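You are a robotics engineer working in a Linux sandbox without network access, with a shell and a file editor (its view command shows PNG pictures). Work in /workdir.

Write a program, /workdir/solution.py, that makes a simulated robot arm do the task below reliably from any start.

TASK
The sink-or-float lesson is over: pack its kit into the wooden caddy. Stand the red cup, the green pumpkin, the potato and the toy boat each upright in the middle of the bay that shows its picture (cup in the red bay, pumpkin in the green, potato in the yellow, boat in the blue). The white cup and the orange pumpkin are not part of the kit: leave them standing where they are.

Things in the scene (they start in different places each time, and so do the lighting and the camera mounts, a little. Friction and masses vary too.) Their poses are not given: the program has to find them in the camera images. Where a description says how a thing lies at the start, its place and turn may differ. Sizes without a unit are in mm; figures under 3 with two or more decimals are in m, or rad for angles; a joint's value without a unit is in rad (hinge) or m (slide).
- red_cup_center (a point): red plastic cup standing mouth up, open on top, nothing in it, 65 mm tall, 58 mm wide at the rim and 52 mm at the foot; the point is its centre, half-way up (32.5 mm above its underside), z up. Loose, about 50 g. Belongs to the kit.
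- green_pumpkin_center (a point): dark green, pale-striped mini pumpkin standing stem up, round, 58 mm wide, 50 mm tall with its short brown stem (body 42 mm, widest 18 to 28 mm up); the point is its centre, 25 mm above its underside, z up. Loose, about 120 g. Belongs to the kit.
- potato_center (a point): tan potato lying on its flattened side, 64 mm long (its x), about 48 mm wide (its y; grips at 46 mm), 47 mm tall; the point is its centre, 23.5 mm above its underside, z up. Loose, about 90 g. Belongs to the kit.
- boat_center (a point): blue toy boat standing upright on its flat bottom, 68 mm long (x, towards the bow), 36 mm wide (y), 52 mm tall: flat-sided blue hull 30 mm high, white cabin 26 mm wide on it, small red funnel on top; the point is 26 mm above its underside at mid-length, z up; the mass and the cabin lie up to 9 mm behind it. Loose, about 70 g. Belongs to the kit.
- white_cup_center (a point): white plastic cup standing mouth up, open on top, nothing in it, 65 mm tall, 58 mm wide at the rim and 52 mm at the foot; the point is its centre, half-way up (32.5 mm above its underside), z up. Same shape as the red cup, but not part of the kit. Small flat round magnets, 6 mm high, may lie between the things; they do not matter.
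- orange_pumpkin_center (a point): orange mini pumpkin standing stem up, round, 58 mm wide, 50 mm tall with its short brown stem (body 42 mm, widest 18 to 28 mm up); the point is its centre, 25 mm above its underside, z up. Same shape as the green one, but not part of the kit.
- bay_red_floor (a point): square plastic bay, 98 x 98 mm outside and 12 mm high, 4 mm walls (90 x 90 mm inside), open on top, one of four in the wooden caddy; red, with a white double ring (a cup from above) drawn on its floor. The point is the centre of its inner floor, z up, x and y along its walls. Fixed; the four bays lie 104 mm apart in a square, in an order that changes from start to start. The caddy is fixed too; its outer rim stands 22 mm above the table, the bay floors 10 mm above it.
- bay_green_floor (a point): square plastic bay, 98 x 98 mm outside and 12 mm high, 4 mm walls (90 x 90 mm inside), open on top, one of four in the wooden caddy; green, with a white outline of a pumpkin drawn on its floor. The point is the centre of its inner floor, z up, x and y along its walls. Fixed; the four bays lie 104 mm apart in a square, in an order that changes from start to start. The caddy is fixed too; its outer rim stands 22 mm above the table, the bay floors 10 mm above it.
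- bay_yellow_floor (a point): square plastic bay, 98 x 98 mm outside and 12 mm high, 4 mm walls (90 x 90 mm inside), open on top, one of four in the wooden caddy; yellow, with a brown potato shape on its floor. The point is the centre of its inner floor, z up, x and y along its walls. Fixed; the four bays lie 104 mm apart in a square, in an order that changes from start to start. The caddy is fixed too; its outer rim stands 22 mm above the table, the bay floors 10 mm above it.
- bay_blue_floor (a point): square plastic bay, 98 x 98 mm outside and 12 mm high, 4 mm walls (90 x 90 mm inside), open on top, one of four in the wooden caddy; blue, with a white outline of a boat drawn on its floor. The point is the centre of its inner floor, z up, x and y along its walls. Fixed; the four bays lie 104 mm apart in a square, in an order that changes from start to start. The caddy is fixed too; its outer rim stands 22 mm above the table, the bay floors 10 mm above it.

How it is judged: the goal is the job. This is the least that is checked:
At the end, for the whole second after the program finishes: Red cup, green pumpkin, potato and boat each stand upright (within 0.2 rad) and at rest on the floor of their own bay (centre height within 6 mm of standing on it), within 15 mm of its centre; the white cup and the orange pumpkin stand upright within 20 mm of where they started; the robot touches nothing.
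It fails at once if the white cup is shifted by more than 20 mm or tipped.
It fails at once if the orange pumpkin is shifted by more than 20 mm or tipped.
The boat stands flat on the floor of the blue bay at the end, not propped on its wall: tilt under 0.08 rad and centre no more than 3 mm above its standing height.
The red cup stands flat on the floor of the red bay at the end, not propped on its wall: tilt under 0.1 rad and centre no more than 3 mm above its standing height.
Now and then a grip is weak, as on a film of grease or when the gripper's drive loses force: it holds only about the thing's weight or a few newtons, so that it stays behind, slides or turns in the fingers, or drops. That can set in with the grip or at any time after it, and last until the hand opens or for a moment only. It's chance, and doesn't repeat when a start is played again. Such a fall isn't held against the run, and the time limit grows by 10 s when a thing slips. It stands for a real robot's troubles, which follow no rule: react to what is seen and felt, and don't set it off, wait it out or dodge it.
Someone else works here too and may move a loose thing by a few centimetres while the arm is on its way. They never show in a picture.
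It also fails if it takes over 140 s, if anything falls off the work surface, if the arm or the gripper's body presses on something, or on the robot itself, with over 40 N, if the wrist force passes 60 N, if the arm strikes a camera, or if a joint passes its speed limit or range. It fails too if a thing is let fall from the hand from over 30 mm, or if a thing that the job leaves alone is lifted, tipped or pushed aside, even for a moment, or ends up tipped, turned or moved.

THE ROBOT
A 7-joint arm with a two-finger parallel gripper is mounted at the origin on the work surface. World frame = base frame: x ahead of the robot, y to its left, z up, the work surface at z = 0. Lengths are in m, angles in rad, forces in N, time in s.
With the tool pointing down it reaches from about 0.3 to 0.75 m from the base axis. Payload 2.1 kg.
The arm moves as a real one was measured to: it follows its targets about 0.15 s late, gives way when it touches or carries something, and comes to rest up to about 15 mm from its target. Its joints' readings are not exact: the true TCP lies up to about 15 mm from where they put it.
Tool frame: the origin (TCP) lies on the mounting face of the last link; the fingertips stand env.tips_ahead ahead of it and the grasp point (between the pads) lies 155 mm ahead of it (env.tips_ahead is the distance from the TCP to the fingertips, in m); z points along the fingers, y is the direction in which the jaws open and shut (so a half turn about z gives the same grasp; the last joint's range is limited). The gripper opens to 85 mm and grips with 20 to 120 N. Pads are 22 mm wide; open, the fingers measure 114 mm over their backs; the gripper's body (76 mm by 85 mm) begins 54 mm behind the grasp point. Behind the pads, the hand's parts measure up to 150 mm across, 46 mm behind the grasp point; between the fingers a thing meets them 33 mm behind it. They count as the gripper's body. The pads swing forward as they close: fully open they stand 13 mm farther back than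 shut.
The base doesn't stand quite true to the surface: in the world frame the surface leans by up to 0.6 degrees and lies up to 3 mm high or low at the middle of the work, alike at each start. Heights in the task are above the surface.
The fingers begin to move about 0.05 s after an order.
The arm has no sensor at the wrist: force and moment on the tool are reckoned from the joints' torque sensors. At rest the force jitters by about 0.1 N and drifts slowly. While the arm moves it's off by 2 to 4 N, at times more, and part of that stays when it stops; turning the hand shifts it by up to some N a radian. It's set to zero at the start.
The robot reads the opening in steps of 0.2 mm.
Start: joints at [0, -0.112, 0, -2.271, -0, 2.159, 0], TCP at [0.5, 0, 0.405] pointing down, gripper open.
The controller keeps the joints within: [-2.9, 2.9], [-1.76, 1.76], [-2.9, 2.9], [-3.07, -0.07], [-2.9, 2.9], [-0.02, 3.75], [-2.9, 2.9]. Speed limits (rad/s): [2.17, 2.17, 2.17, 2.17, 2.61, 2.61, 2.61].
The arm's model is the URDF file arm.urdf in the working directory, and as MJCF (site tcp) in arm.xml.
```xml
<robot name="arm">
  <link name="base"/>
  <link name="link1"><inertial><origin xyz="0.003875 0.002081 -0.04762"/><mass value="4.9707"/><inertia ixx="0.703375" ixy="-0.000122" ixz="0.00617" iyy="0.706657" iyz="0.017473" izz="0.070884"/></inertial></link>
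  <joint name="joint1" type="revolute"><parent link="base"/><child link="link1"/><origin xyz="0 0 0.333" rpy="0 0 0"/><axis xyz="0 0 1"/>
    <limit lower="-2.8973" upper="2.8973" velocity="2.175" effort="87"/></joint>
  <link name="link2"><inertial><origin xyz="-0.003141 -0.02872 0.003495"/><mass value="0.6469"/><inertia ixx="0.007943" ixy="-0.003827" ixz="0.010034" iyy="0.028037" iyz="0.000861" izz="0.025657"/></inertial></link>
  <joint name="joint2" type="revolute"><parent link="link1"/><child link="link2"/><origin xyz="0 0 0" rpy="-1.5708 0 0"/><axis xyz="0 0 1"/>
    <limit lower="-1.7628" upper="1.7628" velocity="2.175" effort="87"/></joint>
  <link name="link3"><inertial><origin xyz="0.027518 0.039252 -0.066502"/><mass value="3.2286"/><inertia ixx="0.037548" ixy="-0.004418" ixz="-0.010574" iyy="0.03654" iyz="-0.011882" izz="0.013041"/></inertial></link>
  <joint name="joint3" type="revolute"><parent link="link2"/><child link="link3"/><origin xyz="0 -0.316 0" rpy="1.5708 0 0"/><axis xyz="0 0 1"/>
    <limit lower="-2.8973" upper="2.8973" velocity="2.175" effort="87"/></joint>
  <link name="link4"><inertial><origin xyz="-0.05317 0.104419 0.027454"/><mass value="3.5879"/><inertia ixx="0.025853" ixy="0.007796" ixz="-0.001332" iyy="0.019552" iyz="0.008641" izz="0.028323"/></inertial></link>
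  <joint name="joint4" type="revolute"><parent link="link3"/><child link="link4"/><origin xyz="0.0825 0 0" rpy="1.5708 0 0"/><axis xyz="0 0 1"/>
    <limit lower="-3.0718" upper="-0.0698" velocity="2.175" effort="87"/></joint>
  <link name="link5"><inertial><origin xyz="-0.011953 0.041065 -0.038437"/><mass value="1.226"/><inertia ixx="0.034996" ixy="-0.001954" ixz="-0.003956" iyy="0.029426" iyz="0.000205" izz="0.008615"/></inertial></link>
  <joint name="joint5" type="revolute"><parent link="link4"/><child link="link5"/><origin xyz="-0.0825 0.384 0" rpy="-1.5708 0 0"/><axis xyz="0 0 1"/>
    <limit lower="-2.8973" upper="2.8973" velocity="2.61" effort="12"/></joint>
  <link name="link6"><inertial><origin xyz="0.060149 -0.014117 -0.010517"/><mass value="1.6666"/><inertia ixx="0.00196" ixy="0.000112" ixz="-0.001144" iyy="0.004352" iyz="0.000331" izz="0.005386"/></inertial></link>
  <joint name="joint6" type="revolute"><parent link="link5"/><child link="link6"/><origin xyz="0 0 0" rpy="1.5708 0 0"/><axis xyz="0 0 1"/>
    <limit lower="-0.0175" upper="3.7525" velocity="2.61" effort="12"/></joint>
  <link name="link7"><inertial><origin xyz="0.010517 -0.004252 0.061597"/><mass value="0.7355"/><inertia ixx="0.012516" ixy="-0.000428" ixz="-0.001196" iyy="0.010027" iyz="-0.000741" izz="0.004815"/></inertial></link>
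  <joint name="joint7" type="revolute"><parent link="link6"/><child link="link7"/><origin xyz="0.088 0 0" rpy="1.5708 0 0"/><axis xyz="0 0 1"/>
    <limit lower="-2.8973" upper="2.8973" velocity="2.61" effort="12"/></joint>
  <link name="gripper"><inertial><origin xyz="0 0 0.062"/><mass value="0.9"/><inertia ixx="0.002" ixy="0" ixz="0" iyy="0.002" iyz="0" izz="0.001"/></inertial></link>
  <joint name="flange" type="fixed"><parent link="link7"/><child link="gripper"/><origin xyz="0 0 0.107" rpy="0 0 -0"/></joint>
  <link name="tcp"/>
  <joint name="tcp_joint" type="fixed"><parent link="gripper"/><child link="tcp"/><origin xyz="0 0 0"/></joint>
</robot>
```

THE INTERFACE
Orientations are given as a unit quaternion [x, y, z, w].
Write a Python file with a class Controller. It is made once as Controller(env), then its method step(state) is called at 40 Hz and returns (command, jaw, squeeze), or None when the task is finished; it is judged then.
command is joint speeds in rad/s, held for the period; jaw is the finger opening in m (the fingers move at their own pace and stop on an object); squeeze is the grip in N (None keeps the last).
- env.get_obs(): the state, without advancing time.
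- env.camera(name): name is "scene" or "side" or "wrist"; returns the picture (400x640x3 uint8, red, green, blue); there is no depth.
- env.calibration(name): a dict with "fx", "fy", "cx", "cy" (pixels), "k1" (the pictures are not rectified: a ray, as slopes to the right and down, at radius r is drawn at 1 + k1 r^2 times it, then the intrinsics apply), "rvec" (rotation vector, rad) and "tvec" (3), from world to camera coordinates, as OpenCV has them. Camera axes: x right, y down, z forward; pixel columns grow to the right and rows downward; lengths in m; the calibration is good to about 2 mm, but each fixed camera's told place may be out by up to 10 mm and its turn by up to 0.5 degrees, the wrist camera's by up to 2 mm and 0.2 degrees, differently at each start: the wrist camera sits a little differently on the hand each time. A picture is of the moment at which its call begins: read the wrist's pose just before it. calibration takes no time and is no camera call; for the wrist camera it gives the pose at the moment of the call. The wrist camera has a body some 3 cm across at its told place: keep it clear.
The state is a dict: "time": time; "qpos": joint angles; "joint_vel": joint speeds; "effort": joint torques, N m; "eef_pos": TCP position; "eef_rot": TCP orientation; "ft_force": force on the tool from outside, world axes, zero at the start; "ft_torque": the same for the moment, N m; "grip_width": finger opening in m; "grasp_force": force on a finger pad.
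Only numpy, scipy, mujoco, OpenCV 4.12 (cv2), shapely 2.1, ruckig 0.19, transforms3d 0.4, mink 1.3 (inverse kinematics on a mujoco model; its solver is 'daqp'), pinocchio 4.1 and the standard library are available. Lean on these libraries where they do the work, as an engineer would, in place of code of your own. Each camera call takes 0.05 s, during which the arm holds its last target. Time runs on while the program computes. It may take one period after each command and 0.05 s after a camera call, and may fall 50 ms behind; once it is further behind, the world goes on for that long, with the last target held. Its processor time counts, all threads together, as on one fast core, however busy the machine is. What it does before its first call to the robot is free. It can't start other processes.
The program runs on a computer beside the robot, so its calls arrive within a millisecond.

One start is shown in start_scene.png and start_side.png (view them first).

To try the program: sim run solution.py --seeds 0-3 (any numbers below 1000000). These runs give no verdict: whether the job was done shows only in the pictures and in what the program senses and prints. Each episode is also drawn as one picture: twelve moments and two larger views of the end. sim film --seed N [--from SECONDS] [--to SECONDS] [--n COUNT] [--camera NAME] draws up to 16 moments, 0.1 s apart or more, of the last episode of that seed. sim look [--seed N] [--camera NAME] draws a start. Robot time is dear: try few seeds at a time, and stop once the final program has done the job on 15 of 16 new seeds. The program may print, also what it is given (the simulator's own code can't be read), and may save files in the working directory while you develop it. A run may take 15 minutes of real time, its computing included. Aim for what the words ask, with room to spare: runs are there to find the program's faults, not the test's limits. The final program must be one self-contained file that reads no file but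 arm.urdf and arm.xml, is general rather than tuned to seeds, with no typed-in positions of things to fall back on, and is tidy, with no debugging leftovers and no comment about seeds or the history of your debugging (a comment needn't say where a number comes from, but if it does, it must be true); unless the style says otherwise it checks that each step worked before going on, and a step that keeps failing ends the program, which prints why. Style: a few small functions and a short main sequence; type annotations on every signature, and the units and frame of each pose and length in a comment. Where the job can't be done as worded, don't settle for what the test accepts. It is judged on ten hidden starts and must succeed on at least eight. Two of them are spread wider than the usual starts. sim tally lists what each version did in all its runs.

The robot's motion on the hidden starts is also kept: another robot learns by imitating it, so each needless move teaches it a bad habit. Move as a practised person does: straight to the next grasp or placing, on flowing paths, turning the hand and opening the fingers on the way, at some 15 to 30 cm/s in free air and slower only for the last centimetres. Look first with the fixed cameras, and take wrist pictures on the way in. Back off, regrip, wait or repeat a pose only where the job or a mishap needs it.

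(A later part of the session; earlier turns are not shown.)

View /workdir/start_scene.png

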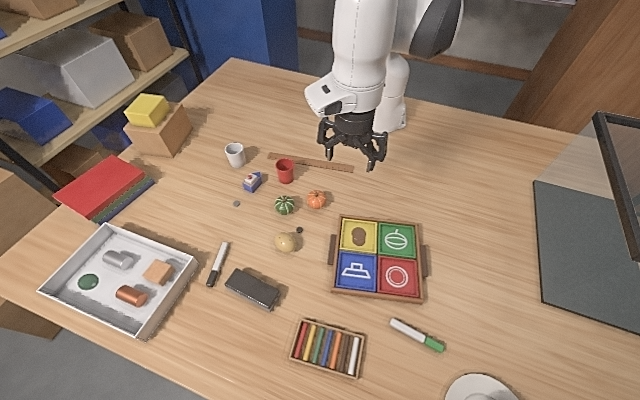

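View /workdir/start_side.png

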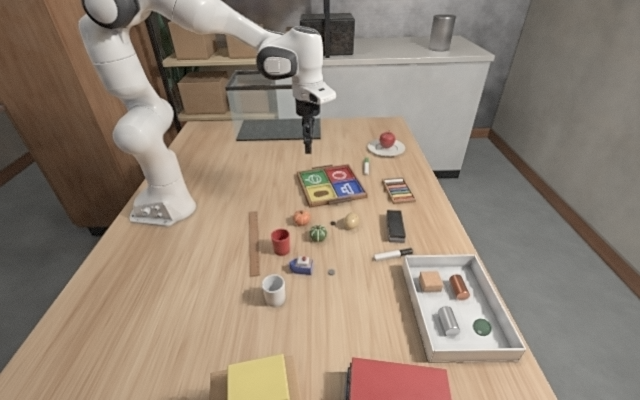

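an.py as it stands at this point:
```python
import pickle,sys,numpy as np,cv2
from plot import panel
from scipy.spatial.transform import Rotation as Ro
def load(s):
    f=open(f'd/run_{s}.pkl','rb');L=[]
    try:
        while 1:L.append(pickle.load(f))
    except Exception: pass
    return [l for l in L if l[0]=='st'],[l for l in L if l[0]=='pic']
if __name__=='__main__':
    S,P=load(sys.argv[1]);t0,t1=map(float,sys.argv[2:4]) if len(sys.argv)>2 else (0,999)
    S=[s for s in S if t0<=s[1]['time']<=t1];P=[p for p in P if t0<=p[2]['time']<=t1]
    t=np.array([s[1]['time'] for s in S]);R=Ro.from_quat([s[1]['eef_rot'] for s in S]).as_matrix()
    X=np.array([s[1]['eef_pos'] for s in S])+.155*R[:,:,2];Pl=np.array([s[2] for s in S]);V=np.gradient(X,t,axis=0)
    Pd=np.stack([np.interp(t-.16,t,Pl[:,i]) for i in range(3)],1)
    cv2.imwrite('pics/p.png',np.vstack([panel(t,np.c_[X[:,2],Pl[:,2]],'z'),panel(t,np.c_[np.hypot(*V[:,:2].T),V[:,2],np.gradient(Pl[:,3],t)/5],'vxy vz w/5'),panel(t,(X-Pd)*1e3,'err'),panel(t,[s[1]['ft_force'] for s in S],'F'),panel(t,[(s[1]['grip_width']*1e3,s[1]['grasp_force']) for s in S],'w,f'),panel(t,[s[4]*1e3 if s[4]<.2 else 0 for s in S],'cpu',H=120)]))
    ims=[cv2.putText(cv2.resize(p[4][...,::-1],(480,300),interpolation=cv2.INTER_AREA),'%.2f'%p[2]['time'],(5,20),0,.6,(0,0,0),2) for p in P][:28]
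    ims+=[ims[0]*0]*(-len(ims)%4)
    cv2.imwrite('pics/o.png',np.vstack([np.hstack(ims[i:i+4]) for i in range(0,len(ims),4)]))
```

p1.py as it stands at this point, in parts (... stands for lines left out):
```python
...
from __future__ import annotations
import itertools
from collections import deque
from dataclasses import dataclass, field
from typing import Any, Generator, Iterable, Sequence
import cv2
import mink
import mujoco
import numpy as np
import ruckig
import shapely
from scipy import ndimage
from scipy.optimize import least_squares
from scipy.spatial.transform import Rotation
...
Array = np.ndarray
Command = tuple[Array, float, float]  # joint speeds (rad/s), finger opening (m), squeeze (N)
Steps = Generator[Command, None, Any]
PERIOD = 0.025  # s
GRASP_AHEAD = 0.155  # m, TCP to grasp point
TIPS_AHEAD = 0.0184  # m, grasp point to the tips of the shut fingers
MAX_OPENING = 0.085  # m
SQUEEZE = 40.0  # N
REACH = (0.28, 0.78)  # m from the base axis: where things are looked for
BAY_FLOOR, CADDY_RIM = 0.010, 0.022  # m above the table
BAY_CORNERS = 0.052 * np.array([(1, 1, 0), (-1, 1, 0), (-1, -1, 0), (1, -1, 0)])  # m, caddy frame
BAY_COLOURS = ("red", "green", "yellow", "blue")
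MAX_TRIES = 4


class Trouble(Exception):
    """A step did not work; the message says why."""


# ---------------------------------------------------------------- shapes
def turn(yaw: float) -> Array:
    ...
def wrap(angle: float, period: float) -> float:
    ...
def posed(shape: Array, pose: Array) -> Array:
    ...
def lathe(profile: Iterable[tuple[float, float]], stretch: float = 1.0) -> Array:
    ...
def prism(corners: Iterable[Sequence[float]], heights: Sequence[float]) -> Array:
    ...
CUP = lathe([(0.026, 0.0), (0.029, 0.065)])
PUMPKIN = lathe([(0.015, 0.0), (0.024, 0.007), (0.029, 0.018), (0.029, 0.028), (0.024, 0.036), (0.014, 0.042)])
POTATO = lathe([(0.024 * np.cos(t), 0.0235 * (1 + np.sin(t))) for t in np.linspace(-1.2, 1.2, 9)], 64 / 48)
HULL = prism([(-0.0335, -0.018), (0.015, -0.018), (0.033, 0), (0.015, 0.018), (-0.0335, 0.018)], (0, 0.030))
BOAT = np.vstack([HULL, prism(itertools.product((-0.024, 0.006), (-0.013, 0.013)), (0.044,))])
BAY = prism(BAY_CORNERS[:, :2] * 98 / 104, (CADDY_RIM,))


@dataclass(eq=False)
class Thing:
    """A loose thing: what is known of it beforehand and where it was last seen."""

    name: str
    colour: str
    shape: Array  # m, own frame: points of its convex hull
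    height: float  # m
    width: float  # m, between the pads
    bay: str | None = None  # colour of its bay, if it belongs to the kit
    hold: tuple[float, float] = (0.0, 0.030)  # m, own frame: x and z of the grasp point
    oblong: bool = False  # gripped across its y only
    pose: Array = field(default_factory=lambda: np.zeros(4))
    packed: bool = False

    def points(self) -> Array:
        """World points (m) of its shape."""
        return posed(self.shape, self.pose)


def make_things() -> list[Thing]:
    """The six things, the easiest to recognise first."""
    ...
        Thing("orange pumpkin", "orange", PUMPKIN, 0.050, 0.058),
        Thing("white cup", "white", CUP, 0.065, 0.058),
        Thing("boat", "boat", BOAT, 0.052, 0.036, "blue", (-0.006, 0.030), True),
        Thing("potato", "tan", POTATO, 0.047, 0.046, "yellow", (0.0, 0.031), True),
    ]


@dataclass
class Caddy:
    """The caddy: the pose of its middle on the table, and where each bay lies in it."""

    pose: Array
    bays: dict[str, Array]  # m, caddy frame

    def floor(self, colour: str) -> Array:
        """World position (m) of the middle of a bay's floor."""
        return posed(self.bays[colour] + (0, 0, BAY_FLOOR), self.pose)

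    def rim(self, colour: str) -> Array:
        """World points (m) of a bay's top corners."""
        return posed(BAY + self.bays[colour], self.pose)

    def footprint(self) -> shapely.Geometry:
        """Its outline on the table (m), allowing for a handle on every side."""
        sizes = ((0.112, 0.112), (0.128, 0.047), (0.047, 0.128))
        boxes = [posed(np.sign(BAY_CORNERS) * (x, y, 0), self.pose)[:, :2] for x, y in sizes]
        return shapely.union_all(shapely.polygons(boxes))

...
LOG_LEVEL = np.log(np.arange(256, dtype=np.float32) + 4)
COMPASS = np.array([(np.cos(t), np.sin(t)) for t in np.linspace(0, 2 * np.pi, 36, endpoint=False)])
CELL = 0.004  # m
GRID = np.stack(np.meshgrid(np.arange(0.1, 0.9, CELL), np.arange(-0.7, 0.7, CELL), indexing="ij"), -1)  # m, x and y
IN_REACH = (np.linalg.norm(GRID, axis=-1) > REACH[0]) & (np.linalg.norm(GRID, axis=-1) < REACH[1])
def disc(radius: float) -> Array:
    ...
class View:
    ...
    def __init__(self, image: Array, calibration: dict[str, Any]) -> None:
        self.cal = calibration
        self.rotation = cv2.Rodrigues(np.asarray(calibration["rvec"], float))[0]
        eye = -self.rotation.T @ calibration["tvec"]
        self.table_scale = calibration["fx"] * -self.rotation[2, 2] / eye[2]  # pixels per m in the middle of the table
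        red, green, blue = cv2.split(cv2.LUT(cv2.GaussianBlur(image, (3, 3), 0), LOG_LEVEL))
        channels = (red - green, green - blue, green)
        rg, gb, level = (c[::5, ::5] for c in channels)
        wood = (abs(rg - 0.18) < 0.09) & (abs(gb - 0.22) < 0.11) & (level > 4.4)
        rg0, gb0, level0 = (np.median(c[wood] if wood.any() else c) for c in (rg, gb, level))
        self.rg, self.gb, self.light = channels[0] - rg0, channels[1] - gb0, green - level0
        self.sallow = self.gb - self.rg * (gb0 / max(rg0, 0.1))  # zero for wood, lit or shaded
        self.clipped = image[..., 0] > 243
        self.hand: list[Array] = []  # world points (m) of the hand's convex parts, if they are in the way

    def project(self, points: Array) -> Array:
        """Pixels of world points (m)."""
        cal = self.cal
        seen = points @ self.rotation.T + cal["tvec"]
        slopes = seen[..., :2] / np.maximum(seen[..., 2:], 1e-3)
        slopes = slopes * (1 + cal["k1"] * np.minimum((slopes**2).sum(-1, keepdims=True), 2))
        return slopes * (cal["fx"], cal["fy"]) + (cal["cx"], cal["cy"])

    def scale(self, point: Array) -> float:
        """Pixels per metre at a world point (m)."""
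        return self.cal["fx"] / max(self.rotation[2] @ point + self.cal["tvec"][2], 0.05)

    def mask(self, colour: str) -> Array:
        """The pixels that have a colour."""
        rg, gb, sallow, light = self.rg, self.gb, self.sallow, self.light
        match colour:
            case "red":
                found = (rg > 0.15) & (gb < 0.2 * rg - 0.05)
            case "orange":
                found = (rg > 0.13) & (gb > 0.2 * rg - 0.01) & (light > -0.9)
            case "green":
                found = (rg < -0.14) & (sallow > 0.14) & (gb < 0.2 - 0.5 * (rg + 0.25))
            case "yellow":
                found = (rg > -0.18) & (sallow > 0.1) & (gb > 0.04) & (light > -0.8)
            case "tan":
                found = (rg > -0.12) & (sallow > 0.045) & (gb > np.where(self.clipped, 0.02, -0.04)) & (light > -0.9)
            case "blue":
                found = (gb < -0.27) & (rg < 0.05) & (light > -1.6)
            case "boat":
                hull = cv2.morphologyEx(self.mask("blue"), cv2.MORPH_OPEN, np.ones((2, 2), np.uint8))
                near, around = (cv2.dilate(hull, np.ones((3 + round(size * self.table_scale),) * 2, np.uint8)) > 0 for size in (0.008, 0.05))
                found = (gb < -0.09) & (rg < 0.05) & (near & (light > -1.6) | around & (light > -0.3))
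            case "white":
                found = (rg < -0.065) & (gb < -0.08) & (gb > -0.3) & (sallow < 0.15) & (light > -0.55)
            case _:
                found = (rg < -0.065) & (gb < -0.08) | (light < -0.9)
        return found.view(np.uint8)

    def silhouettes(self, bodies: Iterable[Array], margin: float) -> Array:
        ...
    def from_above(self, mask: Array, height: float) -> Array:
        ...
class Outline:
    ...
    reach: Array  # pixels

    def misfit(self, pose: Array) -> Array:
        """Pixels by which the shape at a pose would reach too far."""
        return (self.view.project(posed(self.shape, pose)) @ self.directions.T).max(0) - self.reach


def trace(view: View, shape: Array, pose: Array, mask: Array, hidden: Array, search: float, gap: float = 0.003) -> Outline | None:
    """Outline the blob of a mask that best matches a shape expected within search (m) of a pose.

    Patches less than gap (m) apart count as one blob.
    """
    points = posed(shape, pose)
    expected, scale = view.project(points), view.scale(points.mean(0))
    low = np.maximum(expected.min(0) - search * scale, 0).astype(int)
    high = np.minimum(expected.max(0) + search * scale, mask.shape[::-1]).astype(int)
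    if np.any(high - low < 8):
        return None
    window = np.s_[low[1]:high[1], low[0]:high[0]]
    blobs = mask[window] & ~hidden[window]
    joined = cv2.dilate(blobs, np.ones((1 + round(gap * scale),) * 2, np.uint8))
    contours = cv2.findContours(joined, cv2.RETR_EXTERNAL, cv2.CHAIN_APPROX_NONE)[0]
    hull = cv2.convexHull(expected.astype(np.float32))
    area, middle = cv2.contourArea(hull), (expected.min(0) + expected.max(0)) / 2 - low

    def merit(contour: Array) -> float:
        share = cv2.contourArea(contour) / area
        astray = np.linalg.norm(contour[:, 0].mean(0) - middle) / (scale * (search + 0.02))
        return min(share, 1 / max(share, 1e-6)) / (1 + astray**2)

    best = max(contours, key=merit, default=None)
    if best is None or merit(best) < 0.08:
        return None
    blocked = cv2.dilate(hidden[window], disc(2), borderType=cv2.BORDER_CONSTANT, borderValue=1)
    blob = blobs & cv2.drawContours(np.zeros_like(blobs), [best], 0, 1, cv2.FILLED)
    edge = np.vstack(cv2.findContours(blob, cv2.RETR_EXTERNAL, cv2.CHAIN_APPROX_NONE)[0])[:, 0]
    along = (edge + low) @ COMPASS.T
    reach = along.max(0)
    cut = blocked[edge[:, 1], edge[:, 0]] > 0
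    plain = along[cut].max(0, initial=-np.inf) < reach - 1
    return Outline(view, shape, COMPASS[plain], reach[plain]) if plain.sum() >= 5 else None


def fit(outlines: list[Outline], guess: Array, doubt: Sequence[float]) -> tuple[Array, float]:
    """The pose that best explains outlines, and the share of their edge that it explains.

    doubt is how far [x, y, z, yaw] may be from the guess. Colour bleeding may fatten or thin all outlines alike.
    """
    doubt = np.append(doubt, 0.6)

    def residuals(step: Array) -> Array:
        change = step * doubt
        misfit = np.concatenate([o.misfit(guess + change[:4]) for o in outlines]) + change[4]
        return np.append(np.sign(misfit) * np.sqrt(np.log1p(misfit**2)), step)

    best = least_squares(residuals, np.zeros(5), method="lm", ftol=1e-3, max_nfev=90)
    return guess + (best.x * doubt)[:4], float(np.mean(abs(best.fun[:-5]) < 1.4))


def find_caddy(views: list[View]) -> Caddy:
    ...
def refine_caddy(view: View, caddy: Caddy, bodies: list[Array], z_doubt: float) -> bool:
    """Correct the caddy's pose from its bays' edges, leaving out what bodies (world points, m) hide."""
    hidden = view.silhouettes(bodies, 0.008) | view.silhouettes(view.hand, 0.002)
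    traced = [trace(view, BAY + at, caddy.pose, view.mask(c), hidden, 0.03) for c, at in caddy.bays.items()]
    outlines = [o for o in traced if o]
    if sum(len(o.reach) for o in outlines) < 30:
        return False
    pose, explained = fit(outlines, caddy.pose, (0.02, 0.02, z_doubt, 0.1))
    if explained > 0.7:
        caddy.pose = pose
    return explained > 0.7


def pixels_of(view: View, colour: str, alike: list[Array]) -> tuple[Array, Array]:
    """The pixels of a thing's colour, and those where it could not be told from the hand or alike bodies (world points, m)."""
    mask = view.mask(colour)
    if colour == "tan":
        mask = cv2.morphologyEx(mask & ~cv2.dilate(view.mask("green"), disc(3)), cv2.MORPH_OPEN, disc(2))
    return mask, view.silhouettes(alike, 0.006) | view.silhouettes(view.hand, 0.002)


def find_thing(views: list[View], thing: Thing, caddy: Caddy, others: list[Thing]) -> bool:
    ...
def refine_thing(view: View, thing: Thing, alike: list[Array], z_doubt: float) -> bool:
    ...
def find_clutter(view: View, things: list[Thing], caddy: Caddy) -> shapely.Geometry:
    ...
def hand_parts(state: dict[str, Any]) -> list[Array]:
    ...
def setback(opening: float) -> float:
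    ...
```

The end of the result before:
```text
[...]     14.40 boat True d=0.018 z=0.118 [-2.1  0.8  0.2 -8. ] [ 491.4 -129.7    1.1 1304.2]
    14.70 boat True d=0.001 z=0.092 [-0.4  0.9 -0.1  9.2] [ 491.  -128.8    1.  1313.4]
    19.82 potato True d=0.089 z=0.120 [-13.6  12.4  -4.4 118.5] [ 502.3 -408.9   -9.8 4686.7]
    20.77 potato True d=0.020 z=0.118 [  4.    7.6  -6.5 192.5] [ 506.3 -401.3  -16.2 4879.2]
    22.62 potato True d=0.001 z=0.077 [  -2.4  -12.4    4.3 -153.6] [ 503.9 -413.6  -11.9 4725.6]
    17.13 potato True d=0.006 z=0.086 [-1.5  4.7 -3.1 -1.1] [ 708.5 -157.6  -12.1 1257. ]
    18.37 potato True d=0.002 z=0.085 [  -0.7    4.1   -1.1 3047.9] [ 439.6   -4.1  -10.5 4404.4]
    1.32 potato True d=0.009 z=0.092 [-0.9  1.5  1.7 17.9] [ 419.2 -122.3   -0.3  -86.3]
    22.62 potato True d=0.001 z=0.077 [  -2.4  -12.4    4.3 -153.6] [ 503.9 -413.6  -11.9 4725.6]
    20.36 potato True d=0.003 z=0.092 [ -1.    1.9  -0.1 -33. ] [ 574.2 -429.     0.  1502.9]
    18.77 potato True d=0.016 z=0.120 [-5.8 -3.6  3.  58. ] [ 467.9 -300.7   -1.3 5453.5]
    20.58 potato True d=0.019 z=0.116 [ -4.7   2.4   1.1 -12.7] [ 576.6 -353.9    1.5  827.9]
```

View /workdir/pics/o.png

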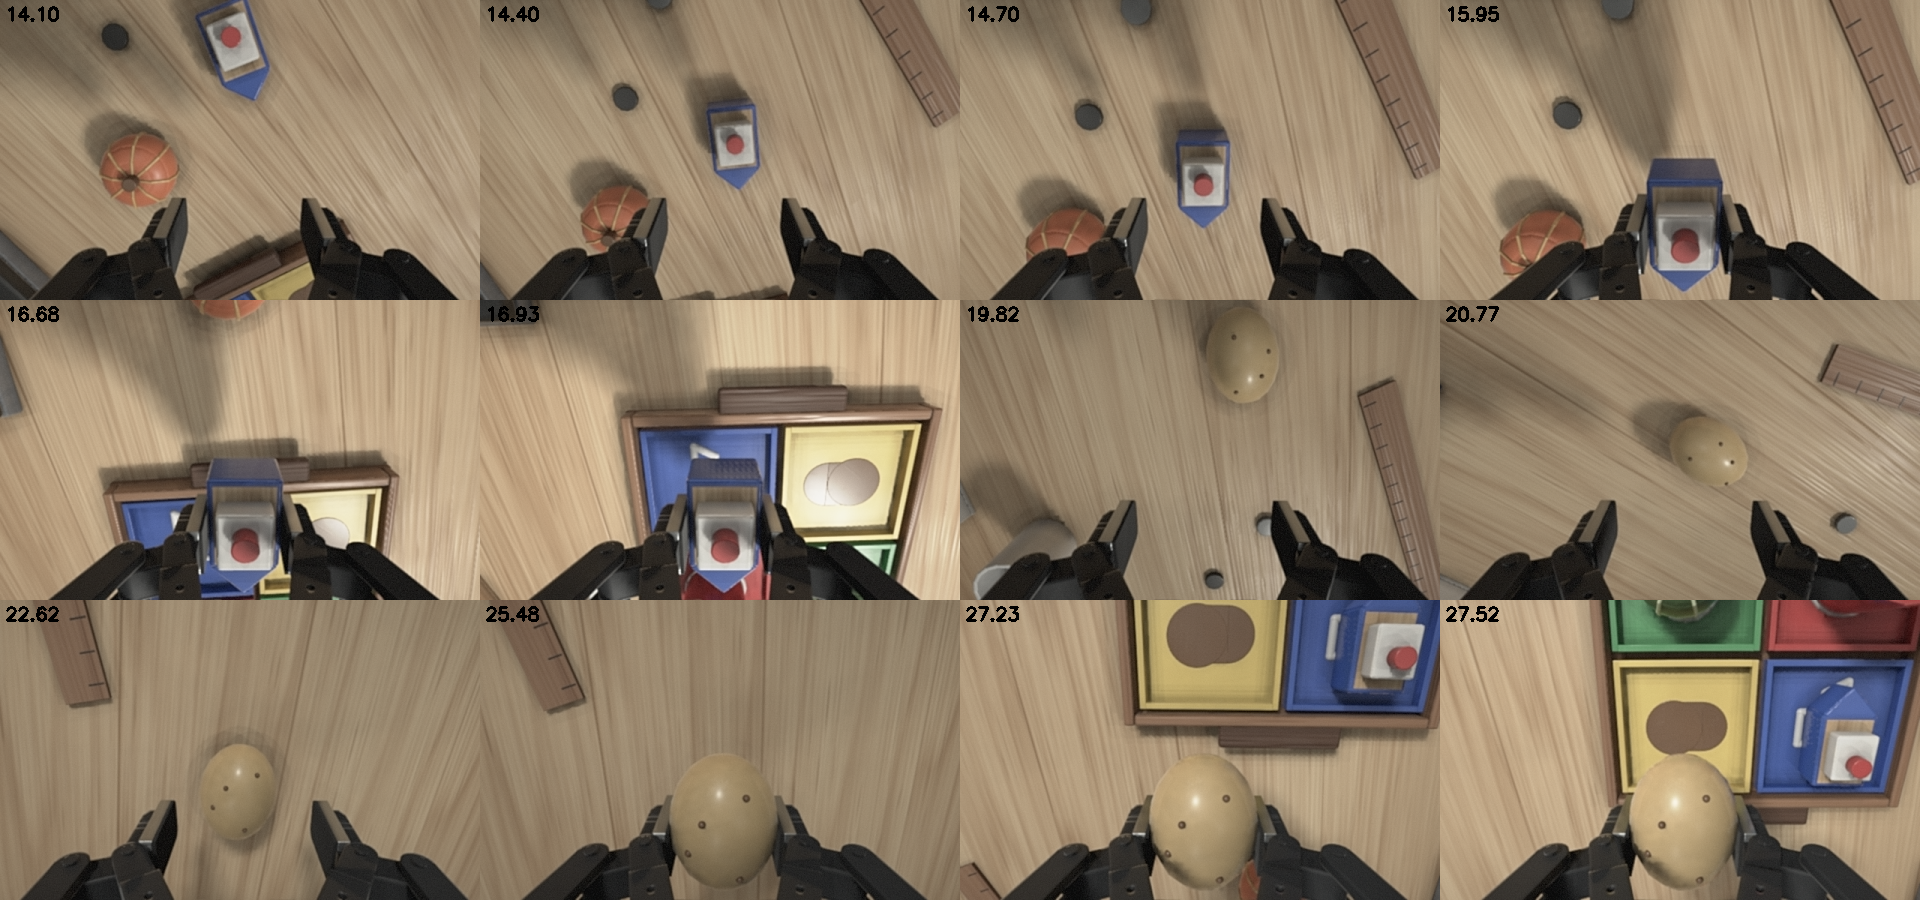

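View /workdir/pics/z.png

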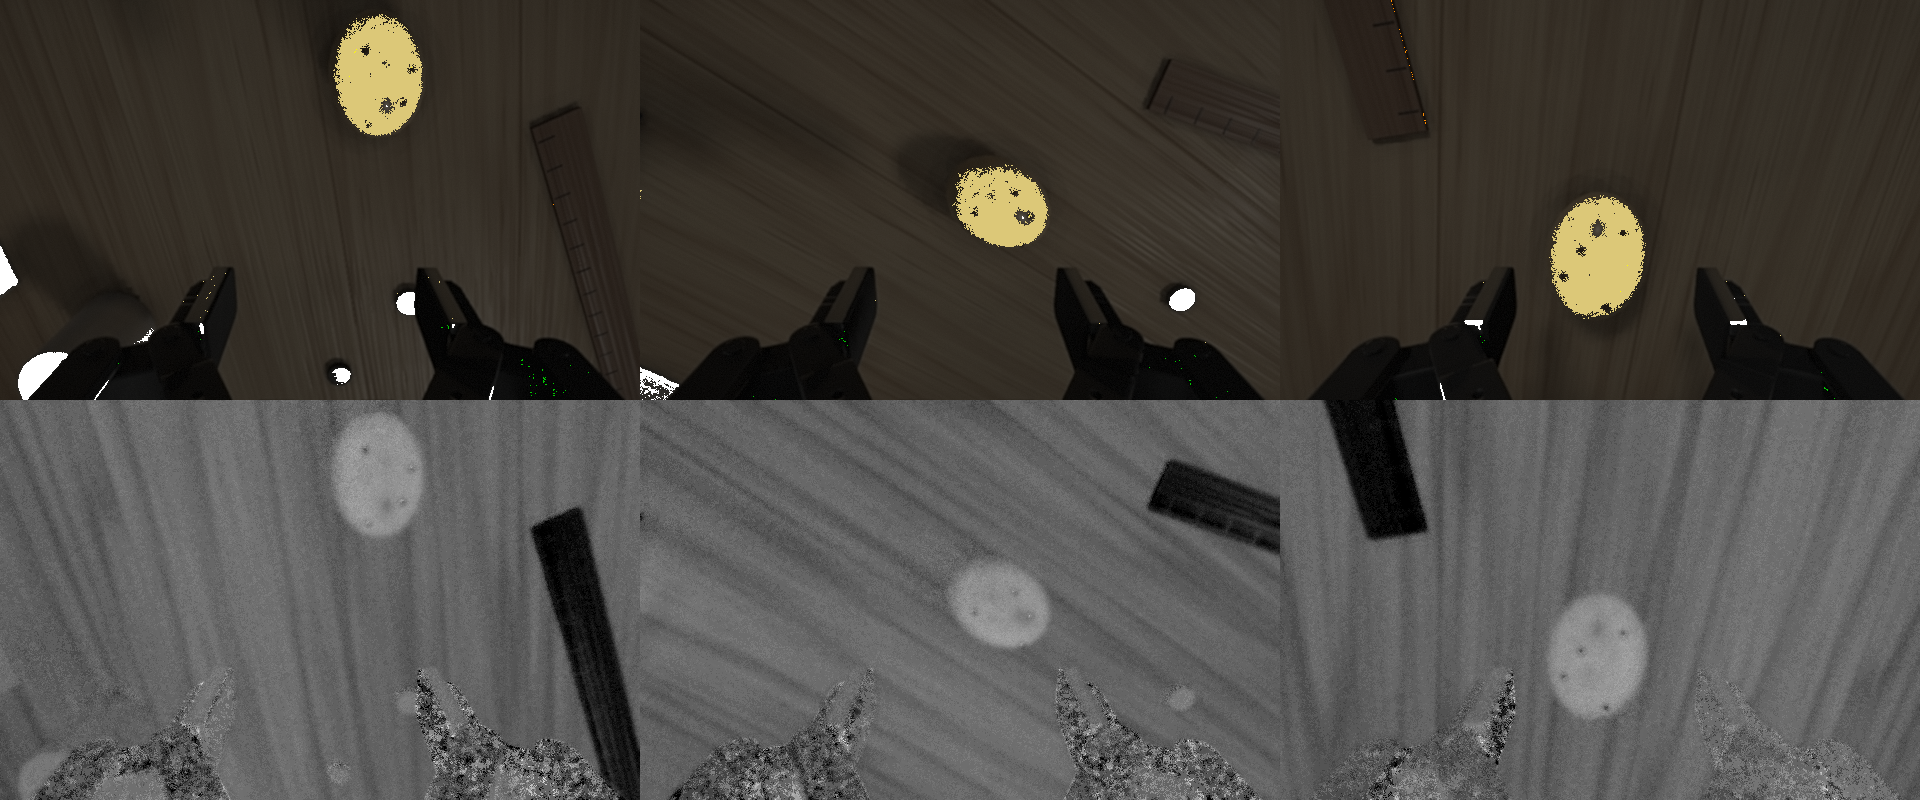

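```bash
cd /workdir; python - <<'E'
s=open('p1.py').read()
def rep(a,b):
    global s
    assert s.count(a)==1,a
    s=s.replace(a,b)
rep('''        eye = -self.rotation.T @ calibration["tvec"]
        self.table_scale = calibration["fx"] * -self.rotation[2, 2] / eye[2]''','''        self.eye = -self.rotation.T @ calibration["tvec"]  # m
        self.table_scale = calibration["fx"] * -self.rotation[2, 2] / self.eye[2]''')
rep('''    def scale(self''','''    def rays(self, pixels: Array) -> Array:
        """World directions in which pixels look."""
        cal = self.cal
        slopes = (pixels - (cal["cx"], cal["cy"])) / (cal["fx"], cal["fy"])
        slopes = slopes / (1 + cal["k1"] * (slopes**2).sum(-1, keepdims=True))
        return np.c_[slopes, np.ones(len(slopes))] @ self.rotation

    def scale(self''')
rep('''def trace(''','''@dataclass
class BayEdge:
    """Lines of sight through points on the outer edge of a bay."""

    view: View
    middle: Array  # m, caddy frame
    rays: Array

    def misfit(self, pose: Array) -> Array:
        """Pixels by which the bay would reach too far if the caddy stood at a pose."""
        hits = self.view.eye + self.rays * ((pose[2] + CADDY_RIM - self.view.eye[2]) / self.rays[:, 2:])
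        local = (hits - pose[:3]) @ turn(pose[3]) - self.middle
        return (BAY[0, 0] - abs(local[:, :2]).max(1)) * self.view.table_scale


def trace(''')
rep("outlines: list[Outline], guess","outlines: Sequence[Outline | BayEdge], guess")
a=s.index("    traced = [trace(view, BAY");b=s.index("    if explained > 0.7:\n        caddy")
s=s[:a]+'''    blocked = cv2.dilate(hidden, disc(3), borderType=cv2.BORDER_CONSTANT, borderValue=1)
    edges = []
    for colour, middle in caddy.bays.items():
        mask = cv2.morphologyEx(view.mask(colour), cv2.MORPH_OPEN, disc(1)) & view.silhouettes([caddy.rim(colour)], 0.03)
        contours = cv2.findContours(mask & ~hidden, cv2.RETR_EXTERNAL, cv2.CHAIN_APPROX_NONE)[0]
        if contours:
            pixels = max(contours, key=cv2.contourArea)[:: 1 + int(0.005 * view.table_scale), 0]
            edges.append(BayEdge(view, middle, view.rays(pixels[blocked[pixels[:, 1], pixels[:, 0]] == 0])))
    if sum(len(e.rays) for e in edges) < 40:
        return False
    pose, explained = fit(edges, caddy.pose, (0.01, 0.01, z_doubt, 0.03))
    caddy.dbg = explained, sum(len(e.rays) for e in edges)
'''+s[b:].replace("    if explained > 0.7:\n        caddy.pose = pose\n    return explained > 0.7","    if explained > 0.55:\n        caddy.pose = pose\n    return explained > 0.55")
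rep('''                found = (rg > -0.12) & (sallow > 0.045) & (gb > np.where(self.clipped, 0.02, -0.04)) & (light > -0.9)
''','''                found = (rg > -0.12) & (cv2.blur(sallow, (3, 3)) > tan) & (gb > self.clipped * 0.06 - 0.04) & (light > -0.9)
''')
rep('''def mask(self, colour: str) -> Array:
        """The pixels that have a colour."""''','''def mask(self, colour: str, tan: float = 0.045) -> Array:
        """The pixels that have a colour; tan is how much yellower than the wood the potato is taken to be."""''')
rep('''    mask = view.mask(colour)
    if colour == "tan":
        mask = cv2.morphologyEx(mask & ~cv2.dilate(view.mask("green"), disc(3)), cv2.MORPH_OPEN, disc(2))
    return mask, view.silhouettes(alike, 0.006) | view.silhouettes(view.hand, 0.002)
''','''    mask, hidden = view.mask(colour), view.silhouettes(alike, 0.006) | view.silhouettes(view.hand, 0.002)
    if colour == "tan":  # faint: keep off the fringe of green things, and cut half-way to the wood nearby
        allowed = ~(cv2.dilate(view.mask("green"), disc(3)) | hidden)
        mask = cv2.morphologyEx(mask & allowed, cv2.MORPH_OPEN, disc(2))
        if view.hand and mask.any():
            inner, outer = (cv2.dilate(mask, np.ones((size, size), np.uint8)) for size in (15, 31))
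            potato, wood = np.median(view.sallow[mask > 0]), np.median(view.sallow[outer > inner])
            mask = cv2.morphologyEx(view.mask("tan", 0.4 * potato + 0.6 * wood) & inner & allowed, cv2.MORPH_OPEN, disc(2))
    return mask, hidden
''')
open('p1.py','w').write(s)
E
cat > t4.py <<'E'
from p1 import *
from an import load
np.set_printoptions(precision=1,suppress=True,linewidth=200)
for s in range(10):
    S,P=load(s);print('seed',s);ts=np.array([x[1]['time'] for x in S])
    for p in P:
        if p[1]!='wrist':continue
        v=View(p[4],p[3]);v.hand=hand_parts(p[2]);T=make_things()
        for t in T:t.pose=[q for n,q,_ in p[5] if n==t.name][0].copy()
        c=Caddy(p[6]['pose'].copy(),p[6]['bays']);h=p[2]['eef_pos']
        if p[2]['time']<.5 or np.linalg.norm(h[:2]-c.pose[:2])<.17 and p[2]['grasp_force']>1:
            b=c.pose;ok=refine_caddy(v,c,[t.points() for t in T] if p[2]['time']>.5 else [],.006);print('  caddy %.1f'%p[2]['time'],ok,c.pose*1e3,(c.pose-b)*1e3,getattr(c,'dbg',0))
        t=T[5]
        if p[2]['time']>.5 and np.linalg.norm(h[:2]-t.pose[:2])<.1 and p[2]['grasp_force']<1 and t.pose[2]<.008:
            t.pose[2]=0;ok=refine_thing(v,t,[c.rim('yellow')],.01);print('      potato',ok,t.pose*1e3)
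E
python t4.py
```

```text
seed 0
  caddy 0.3 True [ 479.3  274.8   -5.1 -210.7] [ 9.5 -9.3 -5.4 33.4] (0.8181818181818182, 165)
  caddy 5.0 True [ 484.9  279.8   -2.7 -208.3] [6.3 4.4 2.4 1.3] (0.7075098814229249, 253)
  caddy 5.3 True [ 487.5  280.    -2.4 -208.1] [ 2.3  1.1  0.1 10.5] (0.6367041198501873, 267)
  caddy 11.4 True [ 483.3  282.3   -3.1 -204.2] [-4.3  2.5 -1.6 14.5] (0.6697674418604651, 215)
  caddy 11.7 True [ 485.3  284.8   -3.  -206.3] [ 2.1  3.  -1.1 -2.1] (0.822429906542056, 214)
      potato True [ 598.8 -296.9   -4.5 1931.2]
  caddy 19.6 True [ 481.8  277.9   -1.1 -205.5] [-3.6 -6.2  1.9  4.2] (0.8556149732620321, 187)
  caddy 19.9 True [ 484.4  280.    -3.4 -207.7] [ 2.1  1.7 -1.8 -2.8] (0.746938775510204, 245)
      potato True [ 599.  -301.7    5.5 1766.5]
      potato True [ 595.6 -302.4    3.9 1731.5]
      potato True [ 595.  -301.4    3.3 1762.2]
  caddy 27.4 True [ 486.3  283.5   -2.5 -210.8] [ 2.4  4.7 -0.2  3.6] (0.9545454545454546, 198)
  caddy 27.7 True [ 488.9  284.3    0.3 -206.9] [2.8 1.1 1.5 5.4] (0.7055555555555556, 180)
seed 1
  caddy 0.3 True [511.7 264.8  -3.  264.5] [-10.3  -7.5  -2.8  31.4] (0.9336734693877551, 196)
      potato True [ 642.1   26.4   -0.4 3025.8]
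      potato True [ 640.5   24.3   -0.2 3042.1]
      potato True [ 639.2   24.7    0.9 3055.1]
  caddy 3.6 True [517.4 270.2   1.9 246.3] [  4.7   4.1   6.8 -13.7] (0.6666666666666666, 174)
  caddy 3.9 True [518.8 275.    1.5 256.7] [-0.2  2.3  2.8  1.1] (0.7722772277227723, 101)
  caddy 10.2 False [519.  272.7  -1.3 255.6] [0. 0. 0. 0.] (0.47345132743362833, 226)
  caddy 10.5 True [518.8 268.3  -0.9 266. ] [ 1.5  1.2  0.9 13.3] (0.7216494845360825, 194)
  caddy 17.3 True [514.6 271.5  -2.9 261.9] [ -4.7   2.9  -1.5 -11.7] (0.8387096774193549, 124)
  caddy 17.6 True [518.1 273.1  -4.2 255. ] [  3.    3.   -3.9 -13.7] (0.8175675675675675, 148)
  caddy 26.0 True [519.  272.8  -2.3 251.1] [ 0.9  2.1 -2.4 -3.2] (0.9064327485380117, 171)
  caddy 26.4 True [521.2 272.3  -3.  254.5] [ 2.7 -0.3 -2.  10. ] (0.7944444444444444, 180)
seed 2
  caddy 0.3 True [ 633.3  112.5   -1.9 -169.5] [  4.3 -10.8  -0.9  34. ] (0.9767441860465116, 172)
  caddy 3.1 True [ 633.4  116.5    1.2 -173.7] [-1.2  3.2  5.6 -1.4] (0.7307692307692307, 78)
  caddy 3.4 True [ 637.5  115.7   -0.5 -171.1] [2.9 2.5 3.9 1.3] (0.7983870967741935, 124)
  caddy 9.0 True [ 630.6  109.2   -2.1 -171.8] [-7.3 -6.5 -0.1 -2. ] (0.5607476635514018, 214)
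  caddy 9.3 False [ 631.3  110.    -3.7 -177.9] [0. 0. 0. 0.] (0.5215686274509804, 255)
  caddy 14.2 True [ 634.2  117.4   -7.9 -175.4] [ 0.6  7.4 -4.5  3.7] (0.6170212765957447, 94)
  caddy 14.5 True [ 635.9  114.6   -6.5 -174.7] [ 2.4  4.7 -3.1  4.4] (0.7238805970149254, 134)
      potato True [ 714.2 -166.     2.  1302.9]
      potato True [ 709.  -165.5   -1.6 1292. ]
      potato True [ 707.4 -163.5   -2.4 1266.6]
  caddy 19.4 True [ 633.   111.    -5.7 -171.6] [-0.5  1.1 -2.3  7.4] (0.8129032258064516, 155)
  caddy 19.8 True [ 636.2  110.8   -3.5 -171.6] [2.6 0.2 0.5 3.6] (0.7941176470588235, 204)
      potato False [ 697.2  152.5    0.  1389. ]
seed 3
  caddy 0.3 True [549.5 174.5  -4.8  71.7] [-3.7 -7.2 -4.4 33.6] (0.6283783783783784, 296)
  caddy 3.2 True [548.  177.6  -2.1  75. ] [-1.3  3.1  2.2  7.3] (0.5829383886255924, 211)
  caddy 3.6 True [551.3 180.   -4.1  77. ] [ 3.8  2.5 -2.1  0.2] (0.6726190476190477, 168)
  caddy 9.0 True [552.7 178.2  -2.   73.8] [ 2.  -1.3 -1.1  1.5] (0.9041095890410958, 146)
  caddy 9.3 True [554.5 179.8   0.3  71.5] [ 1.8  1.9  2.3 -0. ] (0.8278145695364238, 151)
  caddy 15.4 False [554.8 180.   -0.3  71.4] [0. 0. 0. 0.] (0.47107438016528924, 242)
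  caddy 15.7 True [551.7 174.4  -3.5  70.4] [ 2.9  0.8 -2.6  8.5] (0.6269230769230769, 260)
      potato True [ 439.6  -15.2    2.2 1239.6]
      potato True [ 439.1  -10.4   -3.5 1255.5]
      potato True [ 438.5   -9.    -1.6 1261.2]
  caddy 20.9 True [554.6 176.7  -3.3  69.3] [3.  2.1 0.4 3.4] (0.8157894736842105, 152)
  caddy 21.1 True [557.4 176.   -0.9  81.3] [ 2.3 -0.3  0.7 15.2] (0.7351351351351352, 185)
      potato False [ 604.3  233.4    0.  4795.8]
seed 4
  caddy 0.3 True [ 497.    95.9   -4.1 -177. ] [  8.8 -10.7  -4.   38.4] (1.0, 275)
      potato True [ 422.  -126.     1.8  -98.5]
      potato True [ 420.  -123.7   -1.1  -89.6]
      potato True [ 418.8 -122.4    1.1  -78.4]
  caddy 3.2 True [ 493.9  101.5   -8.6 -171.1] [-3.5  5.7 -3.2  5.7] (0.8152866242038217, 157)
  caddy 3.5 True [ 496.4   99.5   -8.  -177.3] [-1.1  3.6 -2.6 -0.5] (0.6926605504587156, 218)
seed 5
  caddy 0.3 True [623.9 151.1  -4.  -81.3] [-2.9 -1.2 -4.1 28. ] (0.8195876288659794, 194)
  caddy 4.8 True [627.1 153.3  -3.8 -74. ] [2.4 2.3 1.3 9.7] (0.8145161290322581, 124)
  caddy 5.1 True [629.2 153.8  -1.7 -74.2] [ 1.2  0.8  2.6 -0.1] (0.7876712328767124, 146)
  caddy 11.7 True [627.7 149.   -5.1 -76.5] [-2.8 -4.7 -2.1 -0.2] (0.7962962962962963, 216)
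  caddy 11.9 True [629.3 149.1  -1.  -78.7] [ 1.4  0.2  3.1 -3.4] (0.7583333333333333, 240)
  caddy 16.7 False [629.7 148.6  -2.  -76.6] [0. 0. 0. 0.] 0
  caddy 16.9 True [628.8 144.7  -0.9 -80.2] [-0.9 -4.   1.1 -3.6] (0.5736434108527132, 129)
      potato True [ 504.1 -410.     2.  4733. ]
      potato True [ 503.6 -404.7   -7.3 4843. ]
      potato True [ 502.5 -405.7    3.8 4747. ]
  caddy 27.2 True [626.2 154.2  -8.3 -78.8] [-1.5  8.4 -4.7  4.2] (0.9473684210526315, 76)
  caddy 27.5 True [628.8 154.3  -1.7 -81. ] [1.1 8.5 1.8 2.1] (0.7660550458715596, 218)
      potato False [  571.3   105.7     0.  -1647.8]
seed 6
  caddy 0.3 True [466.2 166.4  -4.  -30. ] [ -2.9 -10.3  -3.9  26. ] (1.0, 243)
  caddy 3.0 True [468.4 170.5  -2.2 -28.1] [2.3 3.6 3.3 7. ] (0.7735042735042735, 234)
  caddy 3.3 True [471.  171.7  -0.6 -30.4] [2.4 1.3 1.1 0.5] (0.7410358565737052, 251)
  caddy 9.5 True [469.1 175.    0.  -27.9] [-2.4  3.3 -0.3  3.8] (0.8238636363636364, 176)
  caddy 9.9 True [471.4 176.5   1.3 -31.3] [ 2.5  1.4  0.9 -3.3] (0.6666666666666666, 144)
  caddy 16.4 True [466.9 175.6  -7.2 -27.5] [-4.4 -1.5 -8.1 -0.5] (0.9171974522292994, 157)
  caddy 16.7 True [468.7 175.7  -4.4 -28.9] [2.9 1.  1.  0.4] (0.85, 120)
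      potato True [ 578.4 -432.3    6.5 1548.5]
      potato True [ 574.9 -432.     3.6 1542.1]
      potato True [ 574.4 -431.7    5.2 1549.8]
  caddy 23.6 True [465.5 167.5  -1.4 -27.3] [-1.8 -8.1 -0.7  0.5] (0.7777777777777778, 54)
  caddy 23.9 True [468.9 168.9  -1.2 -33. ] [ 1.6 -6.7 -0.6 -5.2] (0.8715596330275229, 109)
      potato False [ 517.1  114.4    0.  1535.6]
seed 7
  caddy 0.3 True [ 553.8  164.9   -3.7 -107.3] [  5.1 -10.2  -3.4  39.1] (0.970954356846473, 241)
      potato True [ 564.4  -10.2   -7.8 -369.3]
  caddy 3.4 True [ 552.4  165.    -2.5 -101.6] [-1.5  0.5  1.1  4.9] (0.7533632286995515, 223)
  caddy 3.7 True [ 555.7  164.6   -3.2 -105.5] [ 2.5 -0.2  0.  10. ] (0.8073770491803278, 244)
      potato True [ 560.   -15.5    2.  -238.3]
      potato True [ 556.9  -15.2    1.2 -206.1]
  caddy 8.6 True [ 559.3  168.    -1.1 -103.9] [ 3.2  3.2  2.6 -0.6] (0.7766497461928934, 197)
  caddy 8.9 True [ 561.8  169.8   -0.1 -100.6] [ 3.   2.2 -0.3  0.1] (0.7014925373134329, 268)
  caddy 16.1 False [561.8 169.8  -0.1 -98.9] [0. 0. 0. 0.] 0
  caddy 16.5 True [556.1 168.3   2.6 -98.7] [-5.7 -1.5  2.7  0.2] (0.9873417721518988, 79)
      potato False [ 560.2  -14.8    0.  -245.2]
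      potato True [ 564.2  -13.6   -4.7 -231.1]
      potato True [ 561.3  -13.4   -2.6 9209.3]
  caddy 21.2 True [ 557.3  164.6   -1.7 -105.4] [ 1.2 -3.8 -4.3 -4.6] (0.8318181818181818, 220)
  caddy 21.5 True [ 559.7  165.7    1.1 -107.8] [ 2.3  1.1  2.9 -4.5] (0.9020618556701031, 194)
      potato False [ 617.5  211.9    0.  -104. ]
seed 8
  caddy 0.2 True [455.6 164.7  -5.7 168.9] [-14.2  -6.8  -5.6  34.7] (0.9880952380952381, 252)
  caddy 3.3 True [458.2 173.4   0.9 176.5] [2.6 9.  5.1 7.5] (0.7117117117117117, 111)
  caddy 3.6 True [460.7 177.8  -5.8 176.8] [ 5.1 13.4 -1.6  7.8] (0.8051948051948052, 154)
  caddy 9.6 False [460.6 176.8  -1.4 170.9] [0. 0. 0. 0.] 0
  caddy 9.9 True [459.9 169.   -2.2 168.4] [-0.7 -7.8 -0.7 -2.6] (0.859375, 128)
      potato True [ 465.5 -300.5    1.1 5404.4]
      potato True [ 464.4 -299.3    0.4 5379.9]
  caddy 15.7 True [455.1 174.6  -8.7 177.2] [-4.7  5.4 -6.8  4.1] (0.7808219178082192, 73)
  caddy 16.0 True [456.6 173.7  -3.2 177.1] [-3.2  4.5 -1.3  3.9] (0.6701030927835051, 97)
      potato False [ 473.8 -297.1    0.  5395.5]
      potato True [ 467.  -299.4    1.9 5431.7]
      potato True [ 466.  -298.1    2.1 5433.4]
  caddy 22.4 True [458.4 171.3  -3.3 172.8] [-1.3  2.1 -1.4 -0.4] (0.9130434782608695, 207)
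  caddy 22.7 True [460.8 171.4  -2.3 167.7] [ 2.5 -0.3 -0.8 -5. ] (0.81875, 160)
seed 9
  caddy 0.3 True [510.4 227.3  -4.4 167.3] [  1.8 -10.3  -4.4  23.6] (0.772, 250)
  caddy 2.9 True [512.2 233.9  -6.2 172.2] [1.3 5.  1.8 2.2] (0.762962962962963, 135)
  caddy 3.2 True [514.7 235.1  -4.5 172.2] [ 2.9  2.2 -1.2  4.8] (0.9042553191489362, 94)
  caddy 8.9 True [515.  236.   -0.6 176.7] [3.2 3.2 2.8 9.3] (0.797979797979798, 99)
  caddy 9.2 True [517.5 236.9   0.6 168.7] [ 1.9  0.9  1.7 -6.4] (0.7076923076923077, 130)
  caddy 16.7 True [516.8 231.5  -0.2 168.7] [-2.1 -5.1  1.6 -4.2] (0.7807017543859649, 228)
  caddy 17.0 True [519.1 231.7   0.8 167.1] [1.9 0.4 1.2 0.6] (0.897196261682243, 214)
      potato True [ 579.7 -355.2    6.5  850.6]
      potato True [ 576.  -354.6    3.8  838.2]
      potato True [ 575.3 -353.2    3.8  826.6]
  caddy 23.9 True [512.9 228.3  -1.7 166.7] [-6.7 -3.3 -1.5 -1.7] (0.8034682080924855, 173)
  caddy 24.2 True [515.1 229.    0.1 166.7] [ 1.5 -1.4  7.6  2.1] (0.7702702702702703, 222)
```

```bash
cd /workdir; python - <<'E'
s=open('p1.py').read()
a="        contours = cv2.findContours(mask & ~hidden,"
s=s.replace(a,"""        if mask.any():  # the dark gaps between the bays take on their colours
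            mask &= view.light > np.median(view.light[mask > 0][::9]) - DARK
"""+a).replace("MAX_TRIES = 4","MAX_TRIES = 4\nDARK=.4")
open('p1.py','w').write(s)
E
cat > t5.py <<'E'
from p1 import *
import p1
from an import load
np.set_printoptions(precision=1,suppress=True,linewidth=200)
V=[]
for s in range(10):
    S,P=load(s)
    for p in P:
        if p[1]!='wrist':continue
        h=p[2]['eef_pos']
        if p[2]['time']<.5 or np.linalg.norm(h[:2]-p[6]['pose'][:2])<.17 and p[2]['grasp_force']>1:
            v=View(p[4],p[3]);v.hand=hand_parts(p[2]);T=make_things()
            for t in T:t.pose=[q for n,q,_ in p[5] if n==t.name][0].copy()
            V.append((s,v,p,T))
for p1.DARK in(9,.6,.45,.3,.2):
    R=[]
    for s,v,p,T in V:
        c=Caddy(p[6]['pose'].copy(),p[6]['bays']);ok=refine_caddy(v,c,[t.points() for t in T] if p[2]['time']>.5 else [],.006)
        R.append([s,p[2]['time']<.5,ok,c.pose[2]*1e3,getattr(c,'dbg',(0,))[0]])
    R=np.array(R);n=R[(R[:,1]==0)&(R[:,2]>0)]
    print(p1.DARK,R[:,2].mean().round(2),'expl %.2f'%n[:,4].mean(),'far',R[R[:,1]>0,3].mean().round(1),'near',n[:,3].mean().round(1),'scatter',np.mean([n[n[:,0]==s,3].std() for s in range(10)]).round(2))
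E
python t5.py
```

```text
9 0.93 expl 0.78 far -4.1 near -2.4 scatter 2.02
0.6 0.76 expl 0.70 far -4.3 near -3.5 scatter 2.73
0.45 0.56 expl 0.67 far -4.5 near -3.1 scatter nan
0.3 0.37 expl 0.62 far -4.9 near -3.5 scatter nan
0.2 0.31 expl 0.61 far -5.1 near -4.3 scatter nan
numpy/_core/_methods.py:222: RuntimeWarning: Degrees of freedom <= 0 for slice
  ret = _var(a, axis=axis, dtype=dtype, out=out, ddof=ddof,
numpy/_core/_methods.py:180: RuntimeWarning: invalid value encountered in divide
  arrmean = um.true_divide(arrmean, div, out=arrmean,
numpy/_core/_methods.py:214: RuntimeWarning: invalid value encountered in scalar divide
  ret = ret.dtype.type(ret / rcount)
```

```bash
cd /workdir; python - <<'E'
s=open('p1.py').read()
s=s.replace("""        if mask.any():  # the dark gaps between the bays take on their colours
            mask &= view.light > np.median(view.light[mask > 0][::9]) - DARK
""","").replace("DARK=.4","DARK=(0,0)")
s=s.replace("""@ turn(pose[3]) - self.middle
        return (BAY[0, 0] - abs(local[:, :2]).max(1))""","""@ turn(pose[3]) - self.middle - np.sign(self.middle) * (DARK[1] - DARK[0]) / 2
        return (BAY[0, 0] + sum(DARK) / 2 - abs(local[:, :2]).max(1))""")
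open('p1.py','w').write(s)
E
sed -i 's/in(9,.6,.45,.3,.2)/in((0,0),(.001,0),(.002,0),(.0027,0),(.002,.0007),(.0027,.001))/' t5.py; python t5.py
```

```text
(0, 0) 0.93 expl 0.78 far -4.1 near -2.4 scatter 2.02
(0.001, 0) 0.93 expl 0.79 far -0.9 near -1.0 scatter 1.76
(0.002, 0) 0.93 expl 0.79 far 2.0 near 0.8 scatter 1.81
(0.0027, 0) 0.93 expl 0.79 far 4.2 near 1.8 scatter 1.64
(0.002, 0.0007) 0.93 expl 0.79 far -0.2 near -0.7 scatter 1.74
(0.0027, 0.001) 0.93 expl 0.79 far 0.9 near -0.2 scatter 1.66
```

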